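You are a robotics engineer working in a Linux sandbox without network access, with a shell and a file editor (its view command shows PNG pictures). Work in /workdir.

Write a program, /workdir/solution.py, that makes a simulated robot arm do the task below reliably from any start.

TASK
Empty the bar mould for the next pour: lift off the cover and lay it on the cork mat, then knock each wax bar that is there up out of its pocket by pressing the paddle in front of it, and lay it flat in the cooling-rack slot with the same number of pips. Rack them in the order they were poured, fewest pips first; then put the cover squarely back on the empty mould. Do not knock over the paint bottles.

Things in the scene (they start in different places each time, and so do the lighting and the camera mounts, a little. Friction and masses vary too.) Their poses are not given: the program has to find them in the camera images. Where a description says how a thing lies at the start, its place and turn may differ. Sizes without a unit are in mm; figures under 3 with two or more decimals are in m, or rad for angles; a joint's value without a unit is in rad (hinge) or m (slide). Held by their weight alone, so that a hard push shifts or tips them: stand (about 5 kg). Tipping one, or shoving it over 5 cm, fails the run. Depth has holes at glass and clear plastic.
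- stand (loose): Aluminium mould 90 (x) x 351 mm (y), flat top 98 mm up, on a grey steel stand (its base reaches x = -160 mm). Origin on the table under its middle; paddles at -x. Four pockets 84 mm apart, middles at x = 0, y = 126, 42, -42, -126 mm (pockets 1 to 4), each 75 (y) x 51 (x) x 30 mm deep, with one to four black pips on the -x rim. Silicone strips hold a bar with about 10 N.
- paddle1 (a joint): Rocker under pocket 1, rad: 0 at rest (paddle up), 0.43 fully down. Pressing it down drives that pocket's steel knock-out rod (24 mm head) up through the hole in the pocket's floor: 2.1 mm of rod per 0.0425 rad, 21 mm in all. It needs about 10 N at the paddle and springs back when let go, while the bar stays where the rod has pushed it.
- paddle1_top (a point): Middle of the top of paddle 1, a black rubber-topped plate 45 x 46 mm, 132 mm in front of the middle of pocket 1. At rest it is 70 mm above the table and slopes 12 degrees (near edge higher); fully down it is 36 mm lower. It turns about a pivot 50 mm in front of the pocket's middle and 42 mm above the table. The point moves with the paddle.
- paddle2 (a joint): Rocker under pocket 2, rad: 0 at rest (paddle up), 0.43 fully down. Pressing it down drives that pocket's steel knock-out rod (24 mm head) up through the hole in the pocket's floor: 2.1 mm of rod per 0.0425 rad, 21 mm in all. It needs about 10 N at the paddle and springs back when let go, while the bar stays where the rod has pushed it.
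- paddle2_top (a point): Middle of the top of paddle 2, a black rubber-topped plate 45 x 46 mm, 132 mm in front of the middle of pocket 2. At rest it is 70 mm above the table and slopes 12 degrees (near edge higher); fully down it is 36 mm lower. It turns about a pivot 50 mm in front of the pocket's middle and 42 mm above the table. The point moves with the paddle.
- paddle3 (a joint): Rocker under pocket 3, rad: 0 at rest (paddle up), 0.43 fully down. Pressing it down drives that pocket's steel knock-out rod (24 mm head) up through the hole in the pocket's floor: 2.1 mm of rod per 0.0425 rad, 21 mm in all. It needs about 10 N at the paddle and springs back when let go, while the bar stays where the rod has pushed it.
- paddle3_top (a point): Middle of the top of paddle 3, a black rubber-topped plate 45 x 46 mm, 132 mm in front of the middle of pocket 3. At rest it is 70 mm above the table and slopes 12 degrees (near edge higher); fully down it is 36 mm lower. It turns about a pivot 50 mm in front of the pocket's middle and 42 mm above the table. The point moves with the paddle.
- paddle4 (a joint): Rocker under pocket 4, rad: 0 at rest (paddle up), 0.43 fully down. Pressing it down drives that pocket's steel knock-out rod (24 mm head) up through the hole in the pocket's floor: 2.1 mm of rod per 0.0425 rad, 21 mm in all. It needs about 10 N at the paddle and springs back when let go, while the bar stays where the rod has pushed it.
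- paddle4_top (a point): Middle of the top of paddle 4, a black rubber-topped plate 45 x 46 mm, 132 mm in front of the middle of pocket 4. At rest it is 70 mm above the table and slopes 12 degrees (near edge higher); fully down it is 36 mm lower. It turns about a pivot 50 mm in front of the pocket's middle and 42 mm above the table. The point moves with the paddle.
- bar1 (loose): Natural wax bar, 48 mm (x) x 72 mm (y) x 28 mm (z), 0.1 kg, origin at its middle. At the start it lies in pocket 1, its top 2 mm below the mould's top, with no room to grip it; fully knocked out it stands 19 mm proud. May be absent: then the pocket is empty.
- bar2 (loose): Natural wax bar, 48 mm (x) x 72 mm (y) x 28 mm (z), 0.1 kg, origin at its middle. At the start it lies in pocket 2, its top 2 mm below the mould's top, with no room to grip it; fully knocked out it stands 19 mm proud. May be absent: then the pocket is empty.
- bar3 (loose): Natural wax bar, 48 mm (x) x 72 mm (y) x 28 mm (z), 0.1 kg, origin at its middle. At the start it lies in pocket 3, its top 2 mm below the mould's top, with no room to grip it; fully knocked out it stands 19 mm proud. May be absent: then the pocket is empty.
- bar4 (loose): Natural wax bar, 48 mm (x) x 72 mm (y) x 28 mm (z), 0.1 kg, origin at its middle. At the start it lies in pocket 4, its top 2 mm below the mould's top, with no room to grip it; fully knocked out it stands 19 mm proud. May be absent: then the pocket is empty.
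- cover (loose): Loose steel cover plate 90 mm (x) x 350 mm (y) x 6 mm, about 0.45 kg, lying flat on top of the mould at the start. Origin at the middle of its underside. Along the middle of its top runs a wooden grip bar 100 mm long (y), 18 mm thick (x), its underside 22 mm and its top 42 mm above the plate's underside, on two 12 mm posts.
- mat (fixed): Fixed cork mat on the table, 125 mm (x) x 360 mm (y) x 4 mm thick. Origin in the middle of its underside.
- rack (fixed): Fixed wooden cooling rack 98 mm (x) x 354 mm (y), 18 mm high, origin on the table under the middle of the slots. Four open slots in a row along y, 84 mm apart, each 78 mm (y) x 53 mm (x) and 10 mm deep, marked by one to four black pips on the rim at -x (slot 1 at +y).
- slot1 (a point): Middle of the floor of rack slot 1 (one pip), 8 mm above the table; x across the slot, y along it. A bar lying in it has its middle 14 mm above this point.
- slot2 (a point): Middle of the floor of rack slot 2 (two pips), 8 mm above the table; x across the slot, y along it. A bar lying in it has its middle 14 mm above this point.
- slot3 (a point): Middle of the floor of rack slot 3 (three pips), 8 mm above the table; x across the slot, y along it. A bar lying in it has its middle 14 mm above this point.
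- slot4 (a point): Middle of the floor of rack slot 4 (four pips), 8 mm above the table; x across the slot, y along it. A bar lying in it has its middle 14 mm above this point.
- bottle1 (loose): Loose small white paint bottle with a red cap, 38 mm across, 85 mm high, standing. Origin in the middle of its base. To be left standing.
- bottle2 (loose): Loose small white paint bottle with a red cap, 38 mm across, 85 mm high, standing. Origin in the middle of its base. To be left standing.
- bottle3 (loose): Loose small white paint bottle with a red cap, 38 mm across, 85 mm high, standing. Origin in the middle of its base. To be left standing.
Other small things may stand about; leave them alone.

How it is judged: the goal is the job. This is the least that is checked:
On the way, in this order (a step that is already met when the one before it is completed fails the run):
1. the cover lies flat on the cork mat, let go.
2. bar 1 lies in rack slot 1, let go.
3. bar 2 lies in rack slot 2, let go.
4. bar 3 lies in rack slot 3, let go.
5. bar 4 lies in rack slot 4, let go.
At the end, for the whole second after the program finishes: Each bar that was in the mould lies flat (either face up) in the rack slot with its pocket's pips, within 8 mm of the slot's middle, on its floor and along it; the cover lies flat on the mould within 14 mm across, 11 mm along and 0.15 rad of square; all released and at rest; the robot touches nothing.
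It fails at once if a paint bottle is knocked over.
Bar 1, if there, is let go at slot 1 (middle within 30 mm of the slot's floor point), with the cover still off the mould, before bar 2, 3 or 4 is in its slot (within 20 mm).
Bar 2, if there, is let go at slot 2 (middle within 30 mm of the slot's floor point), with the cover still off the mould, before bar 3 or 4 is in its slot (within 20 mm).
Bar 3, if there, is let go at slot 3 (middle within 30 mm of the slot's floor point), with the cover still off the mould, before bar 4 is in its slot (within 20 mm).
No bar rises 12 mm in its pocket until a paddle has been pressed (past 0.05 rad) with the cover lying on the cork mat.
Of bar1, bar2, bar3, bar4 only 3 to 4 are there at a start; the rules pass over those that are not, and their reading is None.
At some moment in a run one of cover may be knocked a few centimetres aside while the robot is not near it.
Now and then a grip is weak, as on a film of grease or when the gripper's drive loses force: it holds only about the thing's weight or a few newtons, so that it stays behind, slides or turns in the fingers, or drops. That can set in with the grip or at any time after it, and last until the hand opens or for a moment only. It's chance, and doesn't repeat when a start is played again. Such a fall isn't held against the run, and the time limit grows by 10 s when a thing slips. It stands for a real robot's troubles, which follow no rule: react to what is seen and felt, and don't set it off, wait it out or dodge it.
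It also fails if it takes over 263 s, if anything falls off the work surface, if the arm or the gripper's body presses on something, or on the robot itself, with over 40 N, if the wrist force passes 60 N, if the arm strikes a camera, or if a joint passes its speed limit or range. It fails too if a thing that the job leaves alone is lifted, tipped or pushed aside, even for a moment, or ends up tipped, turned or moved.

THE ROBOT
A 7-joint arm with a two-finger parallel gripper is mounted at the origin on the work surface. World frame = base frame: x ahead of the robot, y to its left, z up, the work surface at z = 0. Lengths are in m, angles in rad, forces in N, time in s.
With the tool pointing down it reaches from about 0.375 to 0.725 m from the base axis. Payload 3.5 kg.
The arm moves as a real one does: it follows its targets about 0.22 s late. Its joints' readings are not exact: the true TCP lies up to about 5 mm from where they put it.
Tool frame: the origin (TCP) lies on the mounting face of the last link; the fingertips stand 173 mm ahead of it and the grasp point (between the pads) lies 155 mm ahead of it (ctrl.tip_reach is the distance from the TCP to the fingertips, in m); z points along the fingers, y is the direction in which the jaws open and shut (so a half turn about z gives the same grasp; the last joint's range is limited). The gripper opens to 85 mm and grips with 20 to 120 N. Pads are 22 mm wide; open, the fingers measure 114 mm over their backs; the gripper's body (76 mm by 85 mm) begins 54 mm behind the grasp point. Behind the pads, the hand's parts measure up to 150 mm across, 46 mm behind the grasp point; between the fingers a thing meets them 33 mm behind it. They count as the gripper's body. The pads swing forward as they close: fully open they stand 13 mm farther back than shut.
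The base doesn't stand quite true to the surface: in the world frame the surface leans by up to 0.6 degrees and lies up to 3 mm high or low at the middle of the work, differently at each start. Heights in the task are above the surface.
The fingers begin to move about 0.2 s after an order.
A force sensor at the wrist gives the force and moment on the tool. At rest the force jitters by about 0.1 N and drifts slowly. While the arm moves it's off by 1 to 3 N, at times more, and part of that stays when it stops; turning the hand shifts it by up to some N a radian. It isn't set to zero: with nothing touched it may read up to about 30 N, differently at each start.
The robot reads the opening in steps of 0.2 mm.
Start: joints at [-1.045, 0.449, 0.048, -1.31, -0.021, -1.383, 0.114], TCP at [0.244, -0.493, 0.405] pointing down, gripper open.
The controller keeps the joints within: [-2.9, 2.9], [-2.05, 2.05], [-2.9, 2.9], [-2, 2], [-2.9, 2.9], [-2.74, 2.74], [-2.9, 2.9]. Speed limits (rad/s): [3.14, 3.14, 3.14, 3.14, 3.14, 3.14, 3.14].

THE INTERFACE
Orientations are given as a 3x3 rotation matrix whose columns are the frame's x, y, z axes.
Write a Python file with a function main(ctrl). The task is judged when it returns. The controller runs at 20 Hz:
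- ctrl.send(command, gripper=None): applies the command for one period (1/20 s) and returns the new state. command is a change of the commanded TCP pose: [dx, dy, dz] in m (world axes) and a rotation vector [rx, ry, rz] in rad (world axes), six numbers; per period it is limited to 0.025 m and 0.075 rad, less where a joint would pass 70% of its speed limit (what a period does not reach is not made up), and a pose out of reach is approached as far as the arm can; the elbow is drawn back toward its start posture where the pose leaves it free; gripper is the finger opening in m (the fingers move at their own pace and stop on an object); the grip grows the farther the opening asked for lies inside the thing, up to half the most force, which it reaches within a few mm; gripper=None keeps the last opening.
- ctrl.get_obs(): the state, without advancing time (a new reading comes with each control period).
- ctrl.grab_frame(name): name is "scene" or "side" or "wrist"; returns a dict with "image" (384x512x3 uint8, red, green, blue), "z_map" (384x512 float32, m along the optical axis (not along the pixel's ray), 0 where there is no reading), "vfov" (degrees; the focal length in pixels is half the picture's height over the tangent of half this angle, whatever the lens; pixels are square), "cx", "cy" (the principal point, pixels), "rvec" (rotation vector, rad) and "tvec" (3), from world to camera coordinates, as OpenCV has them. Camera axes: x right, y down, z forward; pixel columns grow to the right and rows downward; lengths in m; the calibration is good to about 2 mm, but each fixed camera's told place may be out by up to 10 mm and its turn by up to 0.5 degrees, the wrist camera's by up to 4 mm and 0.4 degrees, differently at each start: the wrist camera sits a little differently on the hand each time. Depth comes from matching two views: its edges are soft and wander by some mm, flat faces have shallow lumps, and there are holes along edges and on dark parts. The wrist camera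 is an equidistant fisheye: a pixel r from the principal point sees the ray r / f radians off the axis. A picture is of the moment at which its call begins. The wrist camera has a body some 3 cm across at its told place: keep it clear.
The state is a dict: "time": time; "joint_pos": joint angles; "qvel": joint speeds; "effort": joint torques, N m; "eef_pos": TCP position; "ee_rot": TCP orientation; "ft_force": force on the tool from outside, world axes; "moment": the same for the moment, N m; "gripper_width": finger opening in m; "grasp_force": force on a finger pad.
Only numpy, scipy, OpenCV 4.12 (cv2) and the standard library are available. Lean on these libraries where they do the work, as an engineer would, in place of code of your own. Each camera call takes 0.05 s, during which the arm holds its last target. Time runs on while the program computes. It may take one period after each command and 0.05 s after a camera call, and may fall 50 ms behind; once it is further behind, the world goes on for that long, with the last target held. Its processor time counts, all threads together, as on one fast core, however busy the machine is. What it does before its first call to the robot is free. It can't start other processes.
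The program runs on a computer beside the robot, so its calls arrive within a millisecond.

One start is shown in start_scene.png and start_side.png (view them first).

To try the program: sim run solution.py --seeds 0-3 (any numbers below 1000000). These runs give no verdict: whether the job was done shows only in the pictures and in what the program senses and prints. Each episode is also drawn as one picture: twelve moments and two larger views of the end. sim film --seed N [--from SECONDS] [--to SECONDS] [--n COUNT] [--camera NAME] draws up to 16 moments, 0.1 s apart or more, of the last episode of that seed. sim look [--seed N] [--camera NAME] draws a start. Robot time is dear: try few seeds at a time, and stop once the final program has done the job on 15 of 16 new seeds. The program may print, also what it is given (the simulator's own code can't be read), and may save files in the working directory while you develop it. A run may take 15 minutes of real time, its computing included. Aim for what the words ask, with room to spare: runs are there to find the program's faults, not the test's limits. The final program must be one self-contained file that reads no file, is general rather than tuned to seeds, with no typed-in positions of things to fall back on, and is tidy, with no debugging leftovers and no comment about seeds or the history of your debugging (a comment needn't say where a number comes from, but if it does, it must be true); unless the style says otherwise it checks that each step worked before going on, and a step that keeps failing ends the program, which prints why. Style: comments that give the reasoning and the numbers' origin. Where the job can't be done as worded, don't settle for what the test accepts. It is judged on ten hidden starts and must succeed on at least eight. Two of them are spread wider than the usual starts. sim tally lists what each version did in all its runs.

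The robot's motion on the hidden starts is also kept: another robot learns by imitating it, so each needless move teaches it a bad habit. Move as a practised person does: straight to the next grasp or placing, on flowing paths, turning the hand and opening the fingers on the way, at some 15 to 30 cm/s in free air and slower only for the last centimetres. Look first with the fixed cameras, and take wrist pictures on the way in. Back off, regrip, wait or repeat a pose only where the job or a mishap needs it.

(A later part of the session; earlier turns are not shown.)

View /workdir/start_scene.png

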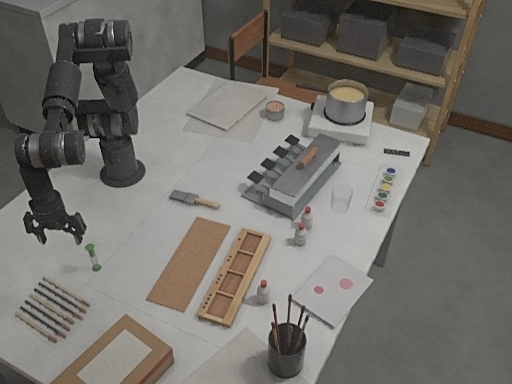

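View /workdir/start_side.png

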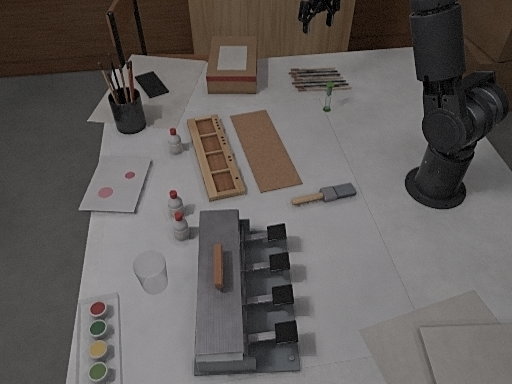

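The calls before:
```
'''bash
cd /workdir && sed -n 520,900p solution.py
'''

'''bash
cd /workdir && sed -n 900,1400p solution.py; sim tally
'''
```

```text
        self.held_width = None

    def hand_at(self, obs):
        matrix = np.eye(4)
        matrix[:3, :3] = obs["ee_rot"] @ self.TOOL
        matrix[:3, 3] = obs["eef_pos"] + obs["ee_rot"][:, 2] * self.ctrl.tip_reach
        return matrix

    @property
    def hand(self):
        return self.hand_at(self.obs)

    @staticmethod
    def last_joint(hand):
        """Joint 7 for a hand pose: 1.7 rad + bearing - yaw, as logged with the tool down."""
        angle = 1.7 + np.arctan2(hand[1, 3], hand[0, 3]) - np.arctan2(hand[1, 0], hand[0, 0])
        return (angle + np.pi) % (2 * np.pi) - np.pi

    @classmethod
    def unwound(cls, hand):
        """Coordinates whose yaw can be interpolated without winding joint 7 through its stop."""
        numbers = coords(hand)
        numbers[3] = 1.7 + np.arctan2(numbers[1], numbers[0]) - cls.last_joint(hand)
        return numbers

    @staticmethod
    def _duration(change, speed):
        return max(np.linalg.norm(change[:3]) / speed, np.linalg.norm(change[3:]) / TURN_SPEED)

    def time_left(self):
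        """Until the lead point arrives; the hand is some 0.37 s behind it."""
        starts = [self.lead] + [point for point, _ in self.path]
        return sum(self._duration(b - a, speed) for a, (b, speed) in zip(starts, self.path))

    def add(self, hand, speed):
        self.path.append((self.unwound(hand), speed))

    def shift(self, old, new):
        change = coords(new) - coords(old)
        change[3] = (change[3] + np.pi) % (2 * np.pi) - np.pi
        self.lead = self.lead + change
        self.path = [(point + change, speed) for point, speed in self.path]

    def _advance(self):
        time = DT
        while self.path and time > 0:
            point, speed = self.path[0]
            needed = self._duration(point - self.lead, speed)
            if needed <= time:
                self.lead = self.path.pop(0)[0]
            else:
                self.lead = self.lead + (point - self.lead) * time / needed
            time -= needed
        self.trail.appendleft(self.lead)

    def _command(self, old, new):
        """The change of TCP pose that takes the hand from one set of coordinates to another."""
        old, new = (pose(*numbers) @ pose(z=self.ctrl.tip_reach) for numbers in (old, new))
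        spin = Rotation.from_matrix(new[:3, :3] @ old[:3, :3].T).as_rotvec()
        return np.r_[new[:3, 3] - old[:3, 3], spin]

    def step(self):
        """One control period, making up for one that a picture took."""
        missed = round((self.ctrl.get_obs()["time"] - self.obs["time"]) / DT)
        for _ in range(1 + min(missed, 1)):
            self._advance()
        old = self.targets[0]
        change = np.mean(self.trail, axis=0) - old
        # Just inside the controller's limits per period; the rest follows in the next.
        command = self._command(old, old + change)
        change /= max(1, np.linalg.norm(command[:3]) / 0.0245, np.linalg.norm(command[3:]) / 0.074)
        self.obs = self.ctrl.send(self._command(old, old + change), self.opening)
        self.targets = np.vstack([old + change] + [old] * missed + [self.targets])[:len(self.RESPONSE)]
        self.forces.appendleft(self.obs["ft_force"])

        if not self.touching:
            self._correct_targets()
        if self.held_width and self.obs["gripper_width"] < self.held_width - 0.004:
            self.held_width = None
            self.path = []
            raise Mishap("it slipped out of the fingers")
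        if not (self.feeling or self.touching) and np.linalg.norm(self.force_rise()) > 25:
            self.recoil()
            self.forces.extend([self.obs["ft_force"]] * 9)
            raise Mishap("the hand met something")

    def _correct_targets(self):
        """Revise where the arm is really heading, so that the next command makes up the miss.

        Friction makes it miss by 2 to 3 mm, as much as a slot's play, and at the edge of its reach
        it drops part of a command. The reading is compared with the modelled response to past
        targets, so the arm's lag does not enter the loop and the gain can be high.
        """
        expected = self.RESPONSE @ self.targets
        miss = coords(self.hand) - expected
        miss[3] = (miss[3] + np.pi) % (2 * np.pi) - np.pi
        lag = abs(self.targets[0] - expected) * [1, 1, 1, 0.2, 0.2, 0.2]    # angles as a 0.2 m lever
        # The model is trusted little at speed, unless the miss is too large to be its fault.
        gain = np.array([0.4, 0.4, 0.08, 0.08, 0.08, 0.08])
        gain /= 1 + (lag / 0.005) ** 2 + (np.linalg.norm(lag) / 0.025) ** 2
        if np.linalg.norm(miss[:3]) > 0.006 + 0.25 * np.linalg.norm(lag):
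            gain = np.maximum(gain, 0.08)
        self.targets += gain * miss

    def force_rise(self):
        """Change of wrist force over the last 0.3 s, which is free of the sensor's offset."""
        return self.forces[0] - np.median(list(self.forces)[4:], axis=0)

    def landed(self):
        """The sensor is off by up to 3 N in motion; more than that upwards is contact."""
        return self.force_rise()[2] > 4

    def recoil(self):
        """Stop at once: the target runs ahead of the hand, so it is pulled back to the hand."""
        self.path = []
        self.lead = self.lead.copy()
        self.lead[:3] = self.hand[:3, 3] + [0, 0, 0.001]
        self.trail.extend([self.lead] * self.SMOOTHING)

    def run(self, until, timeout):
        """Step until the condition holds; False if the time runs out first."""
        deadline = self.obs["time"] + timeout
        while not until():
            if self.obs["time"] >= deadline:
                return False
            self.step()
        return True

    def run_to(self, time_left):
        self.run(lambda: self.time_left() <= time_left, self.time_left() + 2)

    def wait(self, time):
        self.run(lambda: False, time - DT / 2)

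    def arrive(self, tolerance):
        def there():
            return not self.path and np.linalg.norm(self.hand[:3, 3] - self.lead[:3]) < tolerance
        return self.run(there, self.time_left() + 1.2)

    def run_to_contact(self, felt):
        """Follow the path down until contact is felt, or to its end."""
        self.feeling = True
        try:
            if self.run(felt, self.time_left() + 0.3):
                self.recoil()
        finally:
            self.feeling = False
        self.touching = True


def pad_setback(width):
    """The pads swing back as they open: 13 mm at 85 mm, on a roughly square law."""
    return 0.013 * (width / 0.085) ** 2


def lean_into_reach(hands, most_pitch):
    """The least lean, in the hand's frame, that keeps the wrist within reach at these hand poses.

    Usually none. The wrist is about 0.3 m up the hand; in logged moves the elbow met its stop with
    the wrist 0.41 m from the base, and was nearly straight at 0.75 m. Roll, about the jaws' axis,
    leaves the pads flat on the thing; pitch does not, so it costs more and counts at the first
    pose only: the jaws pull the thing straight.
    """
    pitch, roll = (a.ravel() for a in np.meshgrid(np.linspace(-most_pitch, most_pitch, 13),
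                                                  np.linspace(-0.4, 0.4, 33)))
    cost = 3 * abs(pitch) + abs(roll)
    for i, hand in enumerate(hands):
        lean = Rotation.from_euler("YX", np.c_[pitch * (i == 0), roll])
        radius = np.linalg.norm(to_world(lean.apply([0, 0, 0.3]), hand)[:, :2], axis=1)
        cost += 100 * abs(radius - np.clip(radius, 0.42, 0.74))
    best = np.argmin(cost)
    return pose(pitch=pitch[best], roll=roll[best])


def finger_hits(points, width, opening):
    """How many points, in the hand's frame, lie where the open hand or its camera would be."""
    x, y, z = abs(points[:, 0]), points[:, 1], points[:, 2]
    # The fingers are 14.5 mm thick at most, thinner at the tips; the pads are 22 mm wide.
    back = opening / 2 + np.where(z < 0.02, 0.010, 0.016)
    fingers = (x > width / 2) & (x < back) & (abs(y) < 0.013) & (z > pad_setback(width) - 0.001)
    body = (x < 0.078) & (abs(y) < 0.041) & (z > 0.058)
    camera = (x < 0.025) & (abs(y + 0.070) < 0.025) & (z > 0.115)
    return np.sum(fingers | body | camera)


# ---------------------------------------------------------------- the job

# The hand's pose in the thing's frame, the thing's width there, and the opening to come in with.
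Grasp = namedtuple("Grasp", "offset width opening")
HALF_TURNS = (pose(), pose(yaw=np.pi))


class Job:
    def __init__(self, ctrl):
        self.ctrl = ctrl
        self.arm = Arm(ctrl)
        self.survey = Survey(self.fixed_views(stride=1))
        self.camera_error = self.calibrate_wrist_camera()
        self.table = np.mean(list(self.survey.tables.values()), axis=0)
        self.mould = self.on_table(self.survey.mould, MOULD_TOP)
        self.rack = self.on_table(self.survey.rack, RACK_TOP)
        self.mat = self.on_table(self.survey.mat, MAT_TOP)
        self.cover = self.mould @ pose(z=COVER[2])
        self.measured = set()       # what the wrist camera has seen of table, mould and rack
        self.rack_as_described = None
        self.waiting, self.started, self.racked = set(ROW), set(), set()    # bars, by pips
        self.bar, self.bar_size = None, BAR         # the bar in work, while it is out of the hand
        self.load, self.load_size = None, None      # what is carried, in the hand's frame
        self.over_pick = self.arm.hand              # the hand's pose just above the latest grasp

    # ---- looking

    def fixed_views(self, stride=2):
        return {name: View(self.ctrl.grab_frame(name), name, stride) for name in ("scene", "side")}

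    def calibrate_wrist_camera(self):
        """The camera's mounting error in tool axes, from where it sees the open pads."""
        obs = self.ctrl.get_obs()
        view = View(self.ctrl.grab_frame("wrist"), "wrist", stride=1)
        x, y, z = ((view.points - obs["eef_pos"]) @ obs["ee_rot"]).T
        half = obs["gripper_width"] / 2

        def middle(values):
            return np.median(values) if len(values) >= 5 else 0.0

        # The pads' inner faces lie either side of y = 0. Their flank towards the camera reads
        # x = 9.5 mm and their rear ledge z = 122.5 mm, on average over many mountings.
        pads = (z > 0.130) & (z < 0.155)
        dy = np.mean([middle(y[pads & (abs(x) < 0.005) & (abs(y - at) < 0.006)] - at)
                      for at in (-half, half)])
        backing = abs(abs(y - dy) - half - 0.003) < 0.002
        dx = middle(x[pads & backing & (x > 0.004)] - 0.0095)
        dz = middle(z[backing & (abs(x - dx) < 0.007) & (abs(z - 0.1225) < 0.006)] - 0.1225)
        return np.array([dx, dy, dz])

    def wrist_view(self):
        obs = self.ctrl.get_obs()
        return View(self.ctrl.grab_frame("wrist"), "wrist",
                    shift=-obs["ee_rot"] @ self.camera_error, hand=self.arm.hand_at(obs))

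    def on_table(self, place, height):
        x, y, _, yaw = place[:4]
        return pose(x, y, plane_height(self.table, np.array([x, y])) + height, yaw)

    def measure(self, view, name, shape, height):
        """Update the mould or the rack from a wrist picture."""
        guess, found = getattr(self, name), None
        if name in self.measured:
            found = refine(view, guess, shape)
        else:
            guess = self.on_table(coords(guess), height)
        if found is None:
            found = refine(view, guess, shape, rough=True)
        # Both lie flat, on a surface that leans 0.01 rad at most: more is a poor glimpse.
        if found is None or tilt(found) > 0.03:
            return False
        setattr(self, name, found)
        self.measured.add(name)
        return True

    def pocket_level(self, view, number):
        """Height of what is in a pocket, from the mould's top; None if it is out of sight."""
        spots = to_world(sheet((0.020, 0.040), 0.005) + [0, ROW[number], 0], self.mould)
        sight = view.eye - spots.mean(axis=0)
        if np.hypot(*sight[:2]) > 1.5 * sight[2]:
            return None     # too flat an angle: the pocket's far wall would pass for a bar
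        level = view.sample(np.where(view.valid, view.grid[..., 2], np.nan), spots) - spots[:, 2]
        clear = level < BAR_PROUD + 0.006
        return np.median(level[clear]) if clear.mean() > 0.6 else None

    def see_mould(self, view):
        if not self.measure(view, "mould", MOULD_SHAPE, MOULD_TOP):
            return False
        for number in set(ROW) - self.started:
            level = self.pocket_level(view, number)
            if level is not None:
                (self.waiting.add if level > -0.007 else self.waiting.discard)(number)
        return True

    def see_rack(self, view):
        seen = self.measure(view, "rack", RACK_SHAPE, RACK_TOP)
        if seen and self.rack_as_described is None:
            self.rack_as_described = pips_face_robot(view, self.rack)
        return seen

    def see_cover(self, view, radius=0.15):
        """The cover may have been knocked aside at any time, so it is always sought afresh."""
        if "table" not in self.measured:
            self.table = view.table()
            self.measured.add("table")
        found = find_cover(view, self.table, self.cover[:3, 3], radius)
        if found is None:
            found = refine(view, self.cover, COVER_SHAPE, rough=True)
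        if found is not None:
            self.cover = turned_like(found, self.cover)
        return found is not None

    def track_bar(self, view, guess, size):
        found = refine(view, guess, block_shape(size))
        if found is None:
            found, found_size = find_bar(view, self.bar_pixels(view, guess, 0.07))
            if found_size != size:
                return None
        return turned_like(found, guess)

    def see_bar(self, view):
        found = self.track_bar(view, self.bar, self.bar_size)
        if found is not None:
            self.bar = found
        return found is not None

    def see_load(self, view):
        """Measure the load in the hand, as it may have slid or turned there."""
        guess = view.hand @ self.load
        if self.load_size != COVER:
            found = self.track_bar(view, guess, self.load_size)
        elif (found := refine(view, guess, COVER_SHAPE)) is None:
            found = find_cover(view, self.table, guess[:3, 3], 0.1)
        if found is not None:
            self.load = relative(view.hand, turned_like(found, guess))
            if self.load_size != COVER:
                self.load[1, 3] += SLANT_BIAS

    def bar_pixels(self, view, place, radius):
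        """Pixels near a place that could show the bar in work: not the rack, nor another bar."""
        mask = np.linalg.norm(view.grid - place[:3, 3], axis=2) < radius
        mask &= view.heights(self.table) > BAR[2] / 2
        known = [(self.rack, RACK)] + [(self.slot(n), BAR) for n in self.racked]
        for frame, size in known + [(self.pocket(n), BAR) for n in self.waiting]:
            points = to_local(view.grid[mask], frame)
            mask[mask.copy()] = (box(points, size) > 0.004) | (points[:, 2] > 0.004)
        return mask

    def pocket(self, number):
        return self.mould @ pose(y=ROW[number])

    def slot(self, number):
        """Where the top face of a bar lying in that slot is."""
        y = -ROW[number] if self.rack_as_described is False else ROW[number]
        return self.rack @ pose(y=y, z=BAR[2] - SLOT[2])

    # ---- moving

    def obstacles(self):
        """Points on top of everything that the hand and its load have to pass over."""
        tops = [to_world(sheet(MOULD, 0.03), self.mould),
                to_world(sheet((0.045, 0.3), 0.03) + [PADDLE_X, 0, PADDLE_UP + 0.005 - MOULD_TOP],
                         self.mould),
                to_world(sheet(RACK, 0.03), self.rack)]
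        tops += [to_world(sheet(BAR, 0.03), self.slot(n)) for n in self.racked]
        if self.load_size != COVER:
            tops += [to_world(sheet(COVER, 0.03), self.cover),
                     to_world(sheet(HANDLE, 0.03, HANDLE_TOP), self.cover)]
        if self.bar is not None:
            tops.append(to_world(sheet(self.bar_size, 0.03), self.bar))
        clutter = self.survey.clutter.copy()
        clutter[:, 2] += plane_height(self.table, clutter) + 0.01     # thin caps read low
        return np.vstack(tops + [clutter])

    def route(self, goal):
        """Head for the goal on the tightest arc over all that lies on the way."""
        start, end = self.arm.lead, self.arm.unwound(goal)
        if np.linalg.norm((end - start)[:2]) < 0.008 and np.linalg.norm((end - start)[3:]) < 0.1:
            self.arm.path = [(end, NEAR_SPEED)]
            return
        # The hand's parts are 150 x 76 mm; the load may reach farther, and hangs lower.
        reach, hang = np.array([0.150, 0.100]), 0.0
        if self.load is not None:
            corners = to_world(np.vstack([sheet(self.load_size, 1, z) for z in (0, -self.load_size[2])]),
                               self.load)
            reach = np.maximum(reach, 2 * abs(corners[:, :2]).max(axis=0) + 0.04)
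            hang = max(-(corners @ frame[2, :3]).min() for frame in (pose(*start), goal))
        tops = self.obstacles()
        share = np.linspace(0, 1, 21)
        line = start + share[:, None] * (end - start)
        dx, dy = (tops[:, i] - line[:, i, None] for i in (0, 1))
        cos, sin = np.cos(line[:, 3:4]), np.sin(line[:, 3:4])
        under = (abs(dx * cos + dy * sin) < reach[0] / 2) & (abs(dy * cos - dx * sin) < reach[1] / 2)
        floor = np.where(under, tops[:, 2], 0).max(axis=1) + hang + CLEARANCE
        line[:, 2] = np.maximum(line[:, 2], floor)
```

```text

        # The upper convex hull of that profile; two points far below close the figure.
        hull = ConvexHull(np.r_[np.c_[share, line[:, 2]], [[0, -1], [1, -1]]]).vertices
        crest = sorted(i for i in hull if i < len(share))
        rise = line[0, 2] - start[2]
        self.arm.path = [(line[0], NEAR_SPEED if rise < 0.04 else 0.2)]
        self.arm.path += [(line[i], FREE_SPEED) for i in crest[1:]] + [(end, 0.18)]

    def approach(self, aim, look, looks_at):
        """Travel to aim(), correcting it from wrist pictures taken at the given times to go.

        Returns whether the target was seen, with the hand still under way, so that the descent
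        follows without a stop. Only a failed look or a large correction costs more pictures.
        """
        arm, goal, seen = self.arm, aim(), False
        self.route(goal)
        looks_at = [t for t in looks_at[:-1] if t < arm.time_left()] + looks_at[-1:]
        for count, time_left in enumerate([*looks_at, 0, 0, 0]):
            if count >= len(looks_at):
                if seen:
                    break
                arm.wait(0.25)
            arm.run_to(time_left)
            seen = look(self.wrist_view())
            old, goal = goal, aim()
            if close(old, goal, 0.02):
                arm.shift(old, goal)
            else:
                self.route(goal)
                seen = False
        return seen

    def last_look(self, aim, look, time_left):
        """One more picture from close by, during the descent. False if much has changed."""
        self.arm.run_to(time_left)
        old = aim()
        look(self.wrist_view())
        if not close(old, aim(), 0.008):
            self.arm.path = []
            return False
        self.arm.shift(old, aim())
        return True

    def turning_cost(self, offset, places):
        """How far the hand must turn to hold a thing so at these places; huge if joint 7 can't."""
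        hands = [turned_like(place, places[0]) @ offset for place in places]
        yaws = [self.arm.lead[3]] + [Arm.unwound(hand)[3] for hand in hands[:2]]
        beyond = max(abs(Arm.last_joint(hand)) for hand in hands) - 2.82
        return abs(np.diff(yaws)).sum() + 1000 * max(beyond, 0)

    def easier_turn(self, offset, places):
        return min((offset @ turn for turn in HALF_TURNS), key=lambda o: self.turning_cost(o, places))

    def pick(self, where, look, looks_at, grasp, size, what):
        """Grip the thing at where()."""
        arm = self.arm

        def aim():
            return where() @ grasp.offset

        arm.opening = grasp.opening
        if not self.approach(lambda: aim() @ pose(z=0.04), look, looks_at):
            raise Mishap(f"the wrist camera cannot make out the {what}")
        self.over_pick = aim() @ pose(z=0.04)
        arm.add(aim(), NEAR_SPEED)
        if not self.last_look(aim, look, 0.05):
            raise Mishap(f"the {what} moved")
        # The fingers start 0.2 s late, by when the hand has covered the last few millimetres.
        arm.arrive(0.007)
        arm.opening = grasp.width - SQUEEZE
        arm.wait(0.2)
        arm.touching = True
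        arm.run(lambda: arm.obs["gripper_width"] < grasp.width + 0.002, 1.0)
        arm.wait(0.1)
        if abs(arm.obs["gripper_width"] - grasp.width) > 0.004:
            raise Mishap(f"the fingers did not close on the {what}")
        arm.held_width = arm.obs["gripper_width"]
        # The jaws centre the thing and pull it straight.
        _, y, z, yaw, pitch, roll = coords(relative(arm.hand, where()))
        along = round(yaw / (np.pi / 2))
        kept = pose(pitch=pitch) if along % 2 else pose(roll=roll)
        self.load, self.load_size = pose(0, y, z, along * np.pi / 2) @ kept, size

        # Straight up, until it is sure to be out of a pocket before the path turns.
        arm.touching = False
        firm = arm.obs["grasp_force"]
        arm.add(pose(z=0.042) @ pose(*arm.lead), NEAR_SPEED)
        arm.run(lambda: not arm.path or arm.obs["grasp_force"] < firm / 2, 1.0)
        if arm.path:
            arm.recoil()
            arm.held_width = None
            raise Mishap("the grip gave way as the lift began")

    def put(self, where, look, sink, what):
        """Lower the load to where() until it rests; `sink` is how far it enters a recess."""
        arm = self.arm
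        turn = relative(where(), turned_like(where(), arm.hand @ self.load))

        def aim():
            return where() @ turn @ np.linalg.inv(self.load)

        def look_at_both(view):
            self.see_load(view)
            arm.step()
            return look(view)

        def above(height):
            return pose(z=height) @ aim()

        # The first look comes soon after the lift, to catch a load that has slid.
        distance = np.linalg.norm(aim()[:2, 3] - arm.lead[:2])
        looks_at = [distance / FREE_SPEED - 0.3, 0.55, 0.1] if distance > 0.35 else [0.55, 0.1]
        # After the path turns down the arm takes some 0.8 s to settle sideways to a millimetre,
        # so a slot is entered from higher up and the slow part starts sooner.
        hover, slow_from = (sink + 0.038, sink + 0.010) if sink else (0.025, 0.004)
        self.approach(lambda: above(hover), look_at_both, looks_at)
        for _ in range(3):
            arm.add(above(slow_from), 0.07)
            slow = arm.time_left()
            arm.add(aim(), ENTRY_SPEED)
            arm.add(above(-0.005), FEEL_SPEED)
            if self.last_look(aim, look_at_both, arm.time_left() - slow):
                break
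            self.approach(lambda: above(hover), look_at_both, [0.0])
        else:
            arm.add(above(-0.005), ENTRY_SPEED)

        for retries in (2, 1, 0):
            arm.run_to_contact(arm.landed)
            short = arm.hand[2, 3] - aim()[2, 3]
            if short < 0.006 or not retries:
                return
            print(f"touched {short * 1000:.0f} mm too high on the {what}; aiming again")
            look_at_both(self.wrist_view())
            arm.add(pose(z=0.003) @ pose(*arm.lead), 0.05)
            arm.add(above(short + 0.004), 0.05)
            arm.run_to(0)
            arm.touching = False
            arm.wait(0.3)
            arm.add(aim(), ENTRY_SPEED)
            arm.add(above(-0.005), FEEL_SPEED)

    def release(self, opening, meanwhile=None):
        """Open the fingers, start upwards and return a picture of what was left behind."""
        arm = self.arm
        width, arm.held_width, arm.opening = arm.obs["gripper_width"], None, opening
        arm.path = []
        arm.step()
        if meanwhile:
            meanwhile()
        arm.run(lambda: arm.obs["gripper_width"] > width + 0.001, 0.6)
        arm.touching = False
        self.load = self.load_size = None
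        arm.add(pose(*arm.lead) @ pose(z=0.04), 0.15)
        arm.run_to(0.1)
        return self.wrist_view()

    def search(self, look):
        """After a mishap: let go, rise, and look round the spot until look() finds the thing."""
        arm = self.arm
        arm.path, arm.touching = [], False
        # The camera looks past the fingers on the hand's -y side, hence the first offset.
        spot = pose(*arm.hand[:2, 3], 0.19, arm.lead[3])
        vantages = [spot @ pose(x, y) for x, y in ((0, 0.03), (0, 0.15), (-0.1, 0), (0.1, 0), (0, -0.1))]
        for vantage in vantages:
            radius = np.linalg.norm(vantage[:2, 3])
            vantage[:2, 3] *= np.clip(radius, 0.40, 0.70) / radius      # within the arm's reach
        if close(arm.hand, self.over_pick, 0.045):
            vantages.insert(0, self.over_pick)      # most likely it has just stayed behind

        if arm.held_width:
            arm.add(pose(z=-0.15) @ pose(*arm.lead), ENTRY_SPEED)
            arm.run_to_contact(arm.landed)
            arm.path, arm.touching = [], False
        width = arm.obs["gripper_width"]
        arm.held_width, arm.opening = None, min(max(width + 0.02, 0.068), 0.085)
        self.load = self.load_size = None
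        if arm.obs["grasp_force"] > 0.5:
            arm.run(lambda: arm.obs["gripper_width"] > width + 0.003, 0.6)
        for vantage in vantages:
            self.route(vantage)
            arm.arrive(0.015)
            arm.run(lambda: arm.obs["gripper_width"] > 0.045, 0.5)      # out of the picture's middle
            view = self.wrist_view()
            if look(view):
                return view
        return None

    # ---- the cover

    def move_cover(self, where, look, what, meanwhile=None):
        def in_place():
            x, y, z, yaw = coords(relative(where(), turned_like(self.cover, where())))[:4]
            level = tilt(self.cover) < 0.04
            # A little over half of what the mould allows; the rest is for the measuring error.
            return abs(x) < 0.008 and abs(y) < 0.007 and abs(z) < 0.006 and abs(yaw) < 0.05 and level

        for _ in range(TRIES):
            # Ahead of the bars, choose a turn of the hand that will serve for them as well.
            places = [self.cover, where()]
            places += [self.slot(n) for n in self.waiting]
            places += [self.pocket(n) @ pose(x=PADDLE_X) for n in self.waiting]
            lean = lean_into_reach([self.cover, turned_like(where(), self.cover)], 0.3)
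            offset = pose(z=HANDLE_TOP - HANDLE_GRIP) @ lean
            grasp = Grasp(self.easier_turn(offset, places), HANDLE[0], 0.055)
            try:
                self.pick(lambda: self.cover, self.see_cover, [0.6, 0.1], grasp, COVER, "cover")
                self.put(where, look, 0.0, what)
                self.cover = self.arm.hand @ self.load
                if self.see_cover(self.release(grasp.opening, meanwhile)) and in_place():
                    return
                print(f"the cover does not lie squarely on the {what}")
            except Mishap as mishap:
                print(f"cover: {mishap}")
                if self.load is not None:
                    self.cover = self.arm.hand @ self.load
            if self.search(lambda view: self.see_cover(view, radius=0.3)) is None:
                raise Failure("the cover's grip bar is nowhere to be seen")
            if in_place():
                return
        raise Failure(f"could not lay the cover on the {what}")

    def cover_to_mat(self):
        def look(view):
            # The carried cover hides the mat, but not the rack beside it, and the fixed cameras
            # are out by as much at the one as at the other.
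            if self.see_rack(view):
                error = (self.rack - self.on_table(self.survey.rack, RACK_TOP))[:3, 3]
                self.mat = pose(*error) @ self.on_table(self.survey.mat, MAT_TOP)
            return "rack" in self.measured

        def count_bars():
            self.waiting = set(self.survey.filled_pockets(self.fixed_views()))

        self.move_cover(lambda: self.mat @ pose(z=COVER[2]), look, "mat", count_bars)

    def cover_to_mould(self):
        # The cover hides most of the mould, which was measured while the bars were knocked out.
        self.move_cover(lambda: self.mould @ pose(z=COVER[2]), lambda view: True, "mould")

    def check_cover(self):
        """Ask the fixed camera on the mat's side, which the arm does not block, where the cover is.

        Returns whether it has been knocked aside, by more than that camera could be out.
        """
        name = min(self.survey.eyes, key=lambda n: abs(self.survey.eyes[n][1] - self.mat[1, 3]))
        offset = self.survey.cover_offset(name, View(self.ctrl.grab_frame(name), name))
        if offset is None or np.linalg.norm(offset) < 0.025:
            return False
        self.cover = self.cover.copy()
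        self.cover[:2, 3] = self.mat[:2, 3] + offset
        return True

    # ---- the bars

    def go_to_paddle(self, number):
        """Bring the shut fingers over a paddle; returns the hand's pose on touching it."""
        paddle = self.pocket(number) @ pose(x=PADDLE_X)
        turn = self.easier_turn(lean_into_reach([paddle], 0.15), [paddle, self.slot(number)])

        def aim():
            return self.pocket(number) @ pose(PADDLE_X, 0, PADDLE_UP - MOULD_TOP) @ turn

        def look(view):
            self.arm.opening = 0.0
            return self.see_mould(view)

        self.approach(lambda: aim() @ pose(z=0.025), look, [0.6, 0.1])
        if "mould" not in self.measured:
            raise Failure("the wrist camera cannot make out the mould")
        self.arm.run(lambda: self.arm.obs["gripper_width"] < 0.035, 1.0)    # narrower than the paddle
        self.arm.add(aim() @ pose(z=0.006), NEAR_SPEED)
        self.arm.run_to(0.05)
        return aim()

    def press_paddle(self, number, top):
        arm = self.arm
        # The paddle's middle swings 4 mm outwards on its way down.
        bottom = top.copy()
        bottom[:3, 3] += self.mould[:3, :3] @ [-0.004, 0, PADDLE_DOWN - PADDLE_UP]
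        arm.add(top, NEAR_SPEED)
        arm.add(bottom @ pose(z=0.005), 0.08)
        arm.add(bottom @ pose(z=-0.002), ENTRY_SPEED)
        free = np.median(arm.forces, axis=0)[2]
        arm.touching = True

        def at_stop():
            # The paddle itself takes up to about 10 N; its stop shows as a sudden rise beyond that.
            low = arm.hand[2, 3] < bottom[2, 3] + 0.006
            return arm.obs["ft_force"][2] - free > 24 or low and arm.landed()

        arm.run_to_contact(at_stop)
        arm.add(top, 0.2)
        arm.run_to(0)
        arm.touching = False
        self.bar, self.bar_size = self.pocket(number) @ pose(z=BAR_PROUD), BAR

    def stuck_in_pocket(self, view):
        """The pocket, if any, in which the bar in work lies too deep to be gripped."""
        for number in set(ROW) - self.waiting:
            level = self.pocket_level(view, number)
            if level is not None and -0.007 < level < BAR_GRIP:
                return number
        return None

    def seated(self, number):
        error = relative(self.slot(number), self.bar)
        return (self.bar_size == BAR and np.linalg.norm(error[:2, 3]) < 0.006
                and error[2, 3] < 0.003 and tilt(error) < 0.06)

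    def plain_grasp(self, number):
        offset = pose(z=-BAR_GRIP - pad_setback(BAR[0]))
        return Grasp(self.easier_turn(offset, [self.bar, self.slot(number)]), BAR[0], 0.068)

    def free_grasp(self, view, number):
        """The least obstructed grasp of a fallen bar, and whether it can go straight to the slot.

        That takes a bar lying flat, held across. Any other is held by its top face's longer side.
        """
        size = self.bar_size
        # The hand is in its own picture, with a fringe of stray depths round it.
        in_hand = to_local(view.grid, view.hand)
        own = view.valid & (box(in_hand, (0.16, 0.10)) < 0) & (in_hand[..., 2] > -0.004)
        own = cv2.dilate(own.astype(np.uint8), np.ones((7, 7), np.uint8)) > 0
        points = to_local(view.grid[view.valid & ~own], self.bar)
        points = points[(np.linalg.norm(points, axis=1) < 0.2)
                        & ((box(points, size) > 0.004) | (points[:, 2] > 0.004))]
        options = []
        for direct in (True, False) if size == BAR else (False,):
            width, length = size[:2] if direct else size[1::-1]
            target = self.slot(number) if direct else self.resting_place()
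            for slide, depth, spare, turn in product(
                    (0, -0.5, 0.5, -1, 1), (BAR_GRIP, 0.009), (0.020, 0.010), HALF_TURNS):
                offset = pose(yaw=0 if direct else np.pi / 2) @ turn
                offset = offset @ pose(y=slide * (length / 2 - 0.012), z=-depth - pad_setback(width))
                grasp = Grasp(offset, width, min(width + spare, 0.085))
                # A few hits are stray points at edges; a real obstacle gives dozens.
                cost = max(finger_hits(to_local(points, offset), *grasp[1:]) - 3, 0)
                cost += 12 * (not direct) + 3 * abs(slide) + 3 * (depth < BAR_GRIP) + (spare < 0.02)
                options.append((cost + self.turning_cost(offset, [self.bar, target]), grasp, direct))
        cost, grasp, direct = min(options, key=lambda option: option[0])
        if cost > 40:
            raise Failure(f"bar {number} has fallen where the fingers cannot get at it")
        hands = [self.bar @ grasp.offset]
        hands += [turned_like(self.slot(number), self.bar) @ grasp.offset] if direct else []
        return grasp._replace(offset=grasp.offset @ lean_into_reach(hands, 0.3)), direct

    def resting_place(self):
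        """Where a badly lying bar is put down for a new grip: on the outer end of the cover.

        A bar on edge is leant 0.75 rad, past its tipping angle (0.53 at most), and falls flat.
        """
        width, _, height = self.bar_size
        cover = turned_like(self.cover, self.mat)
        end = max((cover @ pose(y=y) for y in (-0.12, 0.12)), key=lambda e: np.hypot(*e[:2, 3]))
        if self.bar_size == BAR:
            return end @ pose(z=height)
        return end @ pose(x=-height / 2, pitch=0.75) @ pose(x=-width / 2, z=height)

    def find_again(self, number):
        """Find the bar after a mishap and get it ready; returns as free_grasp(), None if seated."""
        def look(view):
            self.bar, size = find_bar(view, self.bar_pixels(view, view.hand, 0.45))
            self.bar_size = size or BAR
            return size or self.stuck_in_pocket(view)

        view = self.search(look)
        if view is None:
            raise Failure(f"bar {number} is nowhere to be seen")
        if pocket := self.stuck_in_pocket(view):
            self.press_paddle(pocket, self.go_to_paddle(pocket))
            return self.plain_grasp(number), True
        return None if self.seated(number) else self.free_grasp(view, number)

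    def rack_bar(self, number):
        """Take the knocked-up bar to its slot."""
        def look(view):
            if self.stuck_in_pocket(view):
                raise Mishap("it is not far enough out of the pocket")
            return self.see_bar(view)

        plan = self.plain_grasp(number), True
        for _ in range(TRIES):
            grasp, direct = plan
            try:
                self.pick(lambda: self.bar, look, [0.1], grasp, self.bar_size, "bar")
                self.bar = None
                if direct:
                    self.put(lambda: self.slot(number), self.see_rack, SLOT[2], "rack")
                    self.bar = self.arm.hand @ self.load
                    # After the last bar the hand goes straight on to wherever the cover now is.
                    view = self.release(0.060, None if self.waiting else self.check_cover)
                    if self.see_bar(view) and self.seated(number):
                        return
                    print(f"bar {number} is not seated")
                else:
                    self.put(self.resting_place, self.see_cover, 0.0, "cover")
                    self.release(grasp.opening)
            except Mishap as mishap:
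                print(f"bar {number}: {mishap}")
            plan = self.find_again(number)
            if plan is None:
                return
        raise Failure(f"could not rack bar {number}")

    def run(self):
        self.cover_to_mat()
        relaid = False
        while self.waiting:
            number = min(self.waiting)
            top = self.go_to_paddle(number)
            if number != min(self.waiting, default=None):
                continue        # the wrist camera has corrected the count
            if not (self.started or relaid) and self.check_cover():
                print("the cover has been knocked aside; laying it on the mat again")
                relaid = True
                self.cover_to_mat()
                continue
            self.press_paddle(number, top)
            self.waiting.remove(number)
            self.started.add(number)
            self.rack_bar(number)
            self.racked.add(number)
            self.bar = None
        self.cover_to_mould()
        self.arm.arrive(0.003)


def main(ctrl):
    try:
        Job(ctrl).run()
        print("done: the bars are racked and the cover is back on the mould")
    except (Failure, Mishap) as reason:
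        print(f"stopped: {reason}")
version 1, cap.py: 52 runs, on seeds 0-11,100-139; peak wrist force 0 N, highest fall 0 mm, largest shift of a thing to be left alone 0 mm
version 2, ex1.py: 2 runs, on seeds 0-1; peak wrist force 52 N, highest fall 0 mm, largest shift of a thing to be left alone 0 mm
version 3, dev.py: 2 runs, on seeds 0-1; peak wrist force 14 N, highest fall 0 mm, largest shift of a thing to be left alone 0 mm
version 4, dev.py: 4 runs, on seeds 2-5; peak wrist force 20 N, highest fall 0 mm, largest shift of a thing to be left alone 0 mm
version 5, dev_drop.py: 4 runs, on seeds 6-9; peak wrist force 24 N, highest fall 82 mm, largest shift of a thing to be left alone 0 mm
version 6, dev_drop.py: 4 runs, on seeds 8-11; peak wrist force 24 N, highest fall 68 mm, largest shift of a thing to be left alone 0 mm
version 7, dev_drop.py: 4 runs, on seeds 12-15; peak wrist force 22 N, highest fall 71 mm, largest shift of a thing to be left alone 94 mm
version 8, dev.py: 4 runs, on seeds 101,111,114,128; peak wrist force 17 N, highest fall 0 mm, largest shift of a thing to be left alone 0 mm
version 9, dev_drop.py: 4 runs, on seeds 1-2,9,16; peak wrist force 31 N, highest fall 83 mm, largest shift of a thing to be left alone 0 mm
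The program as it stands hasn't run.
```

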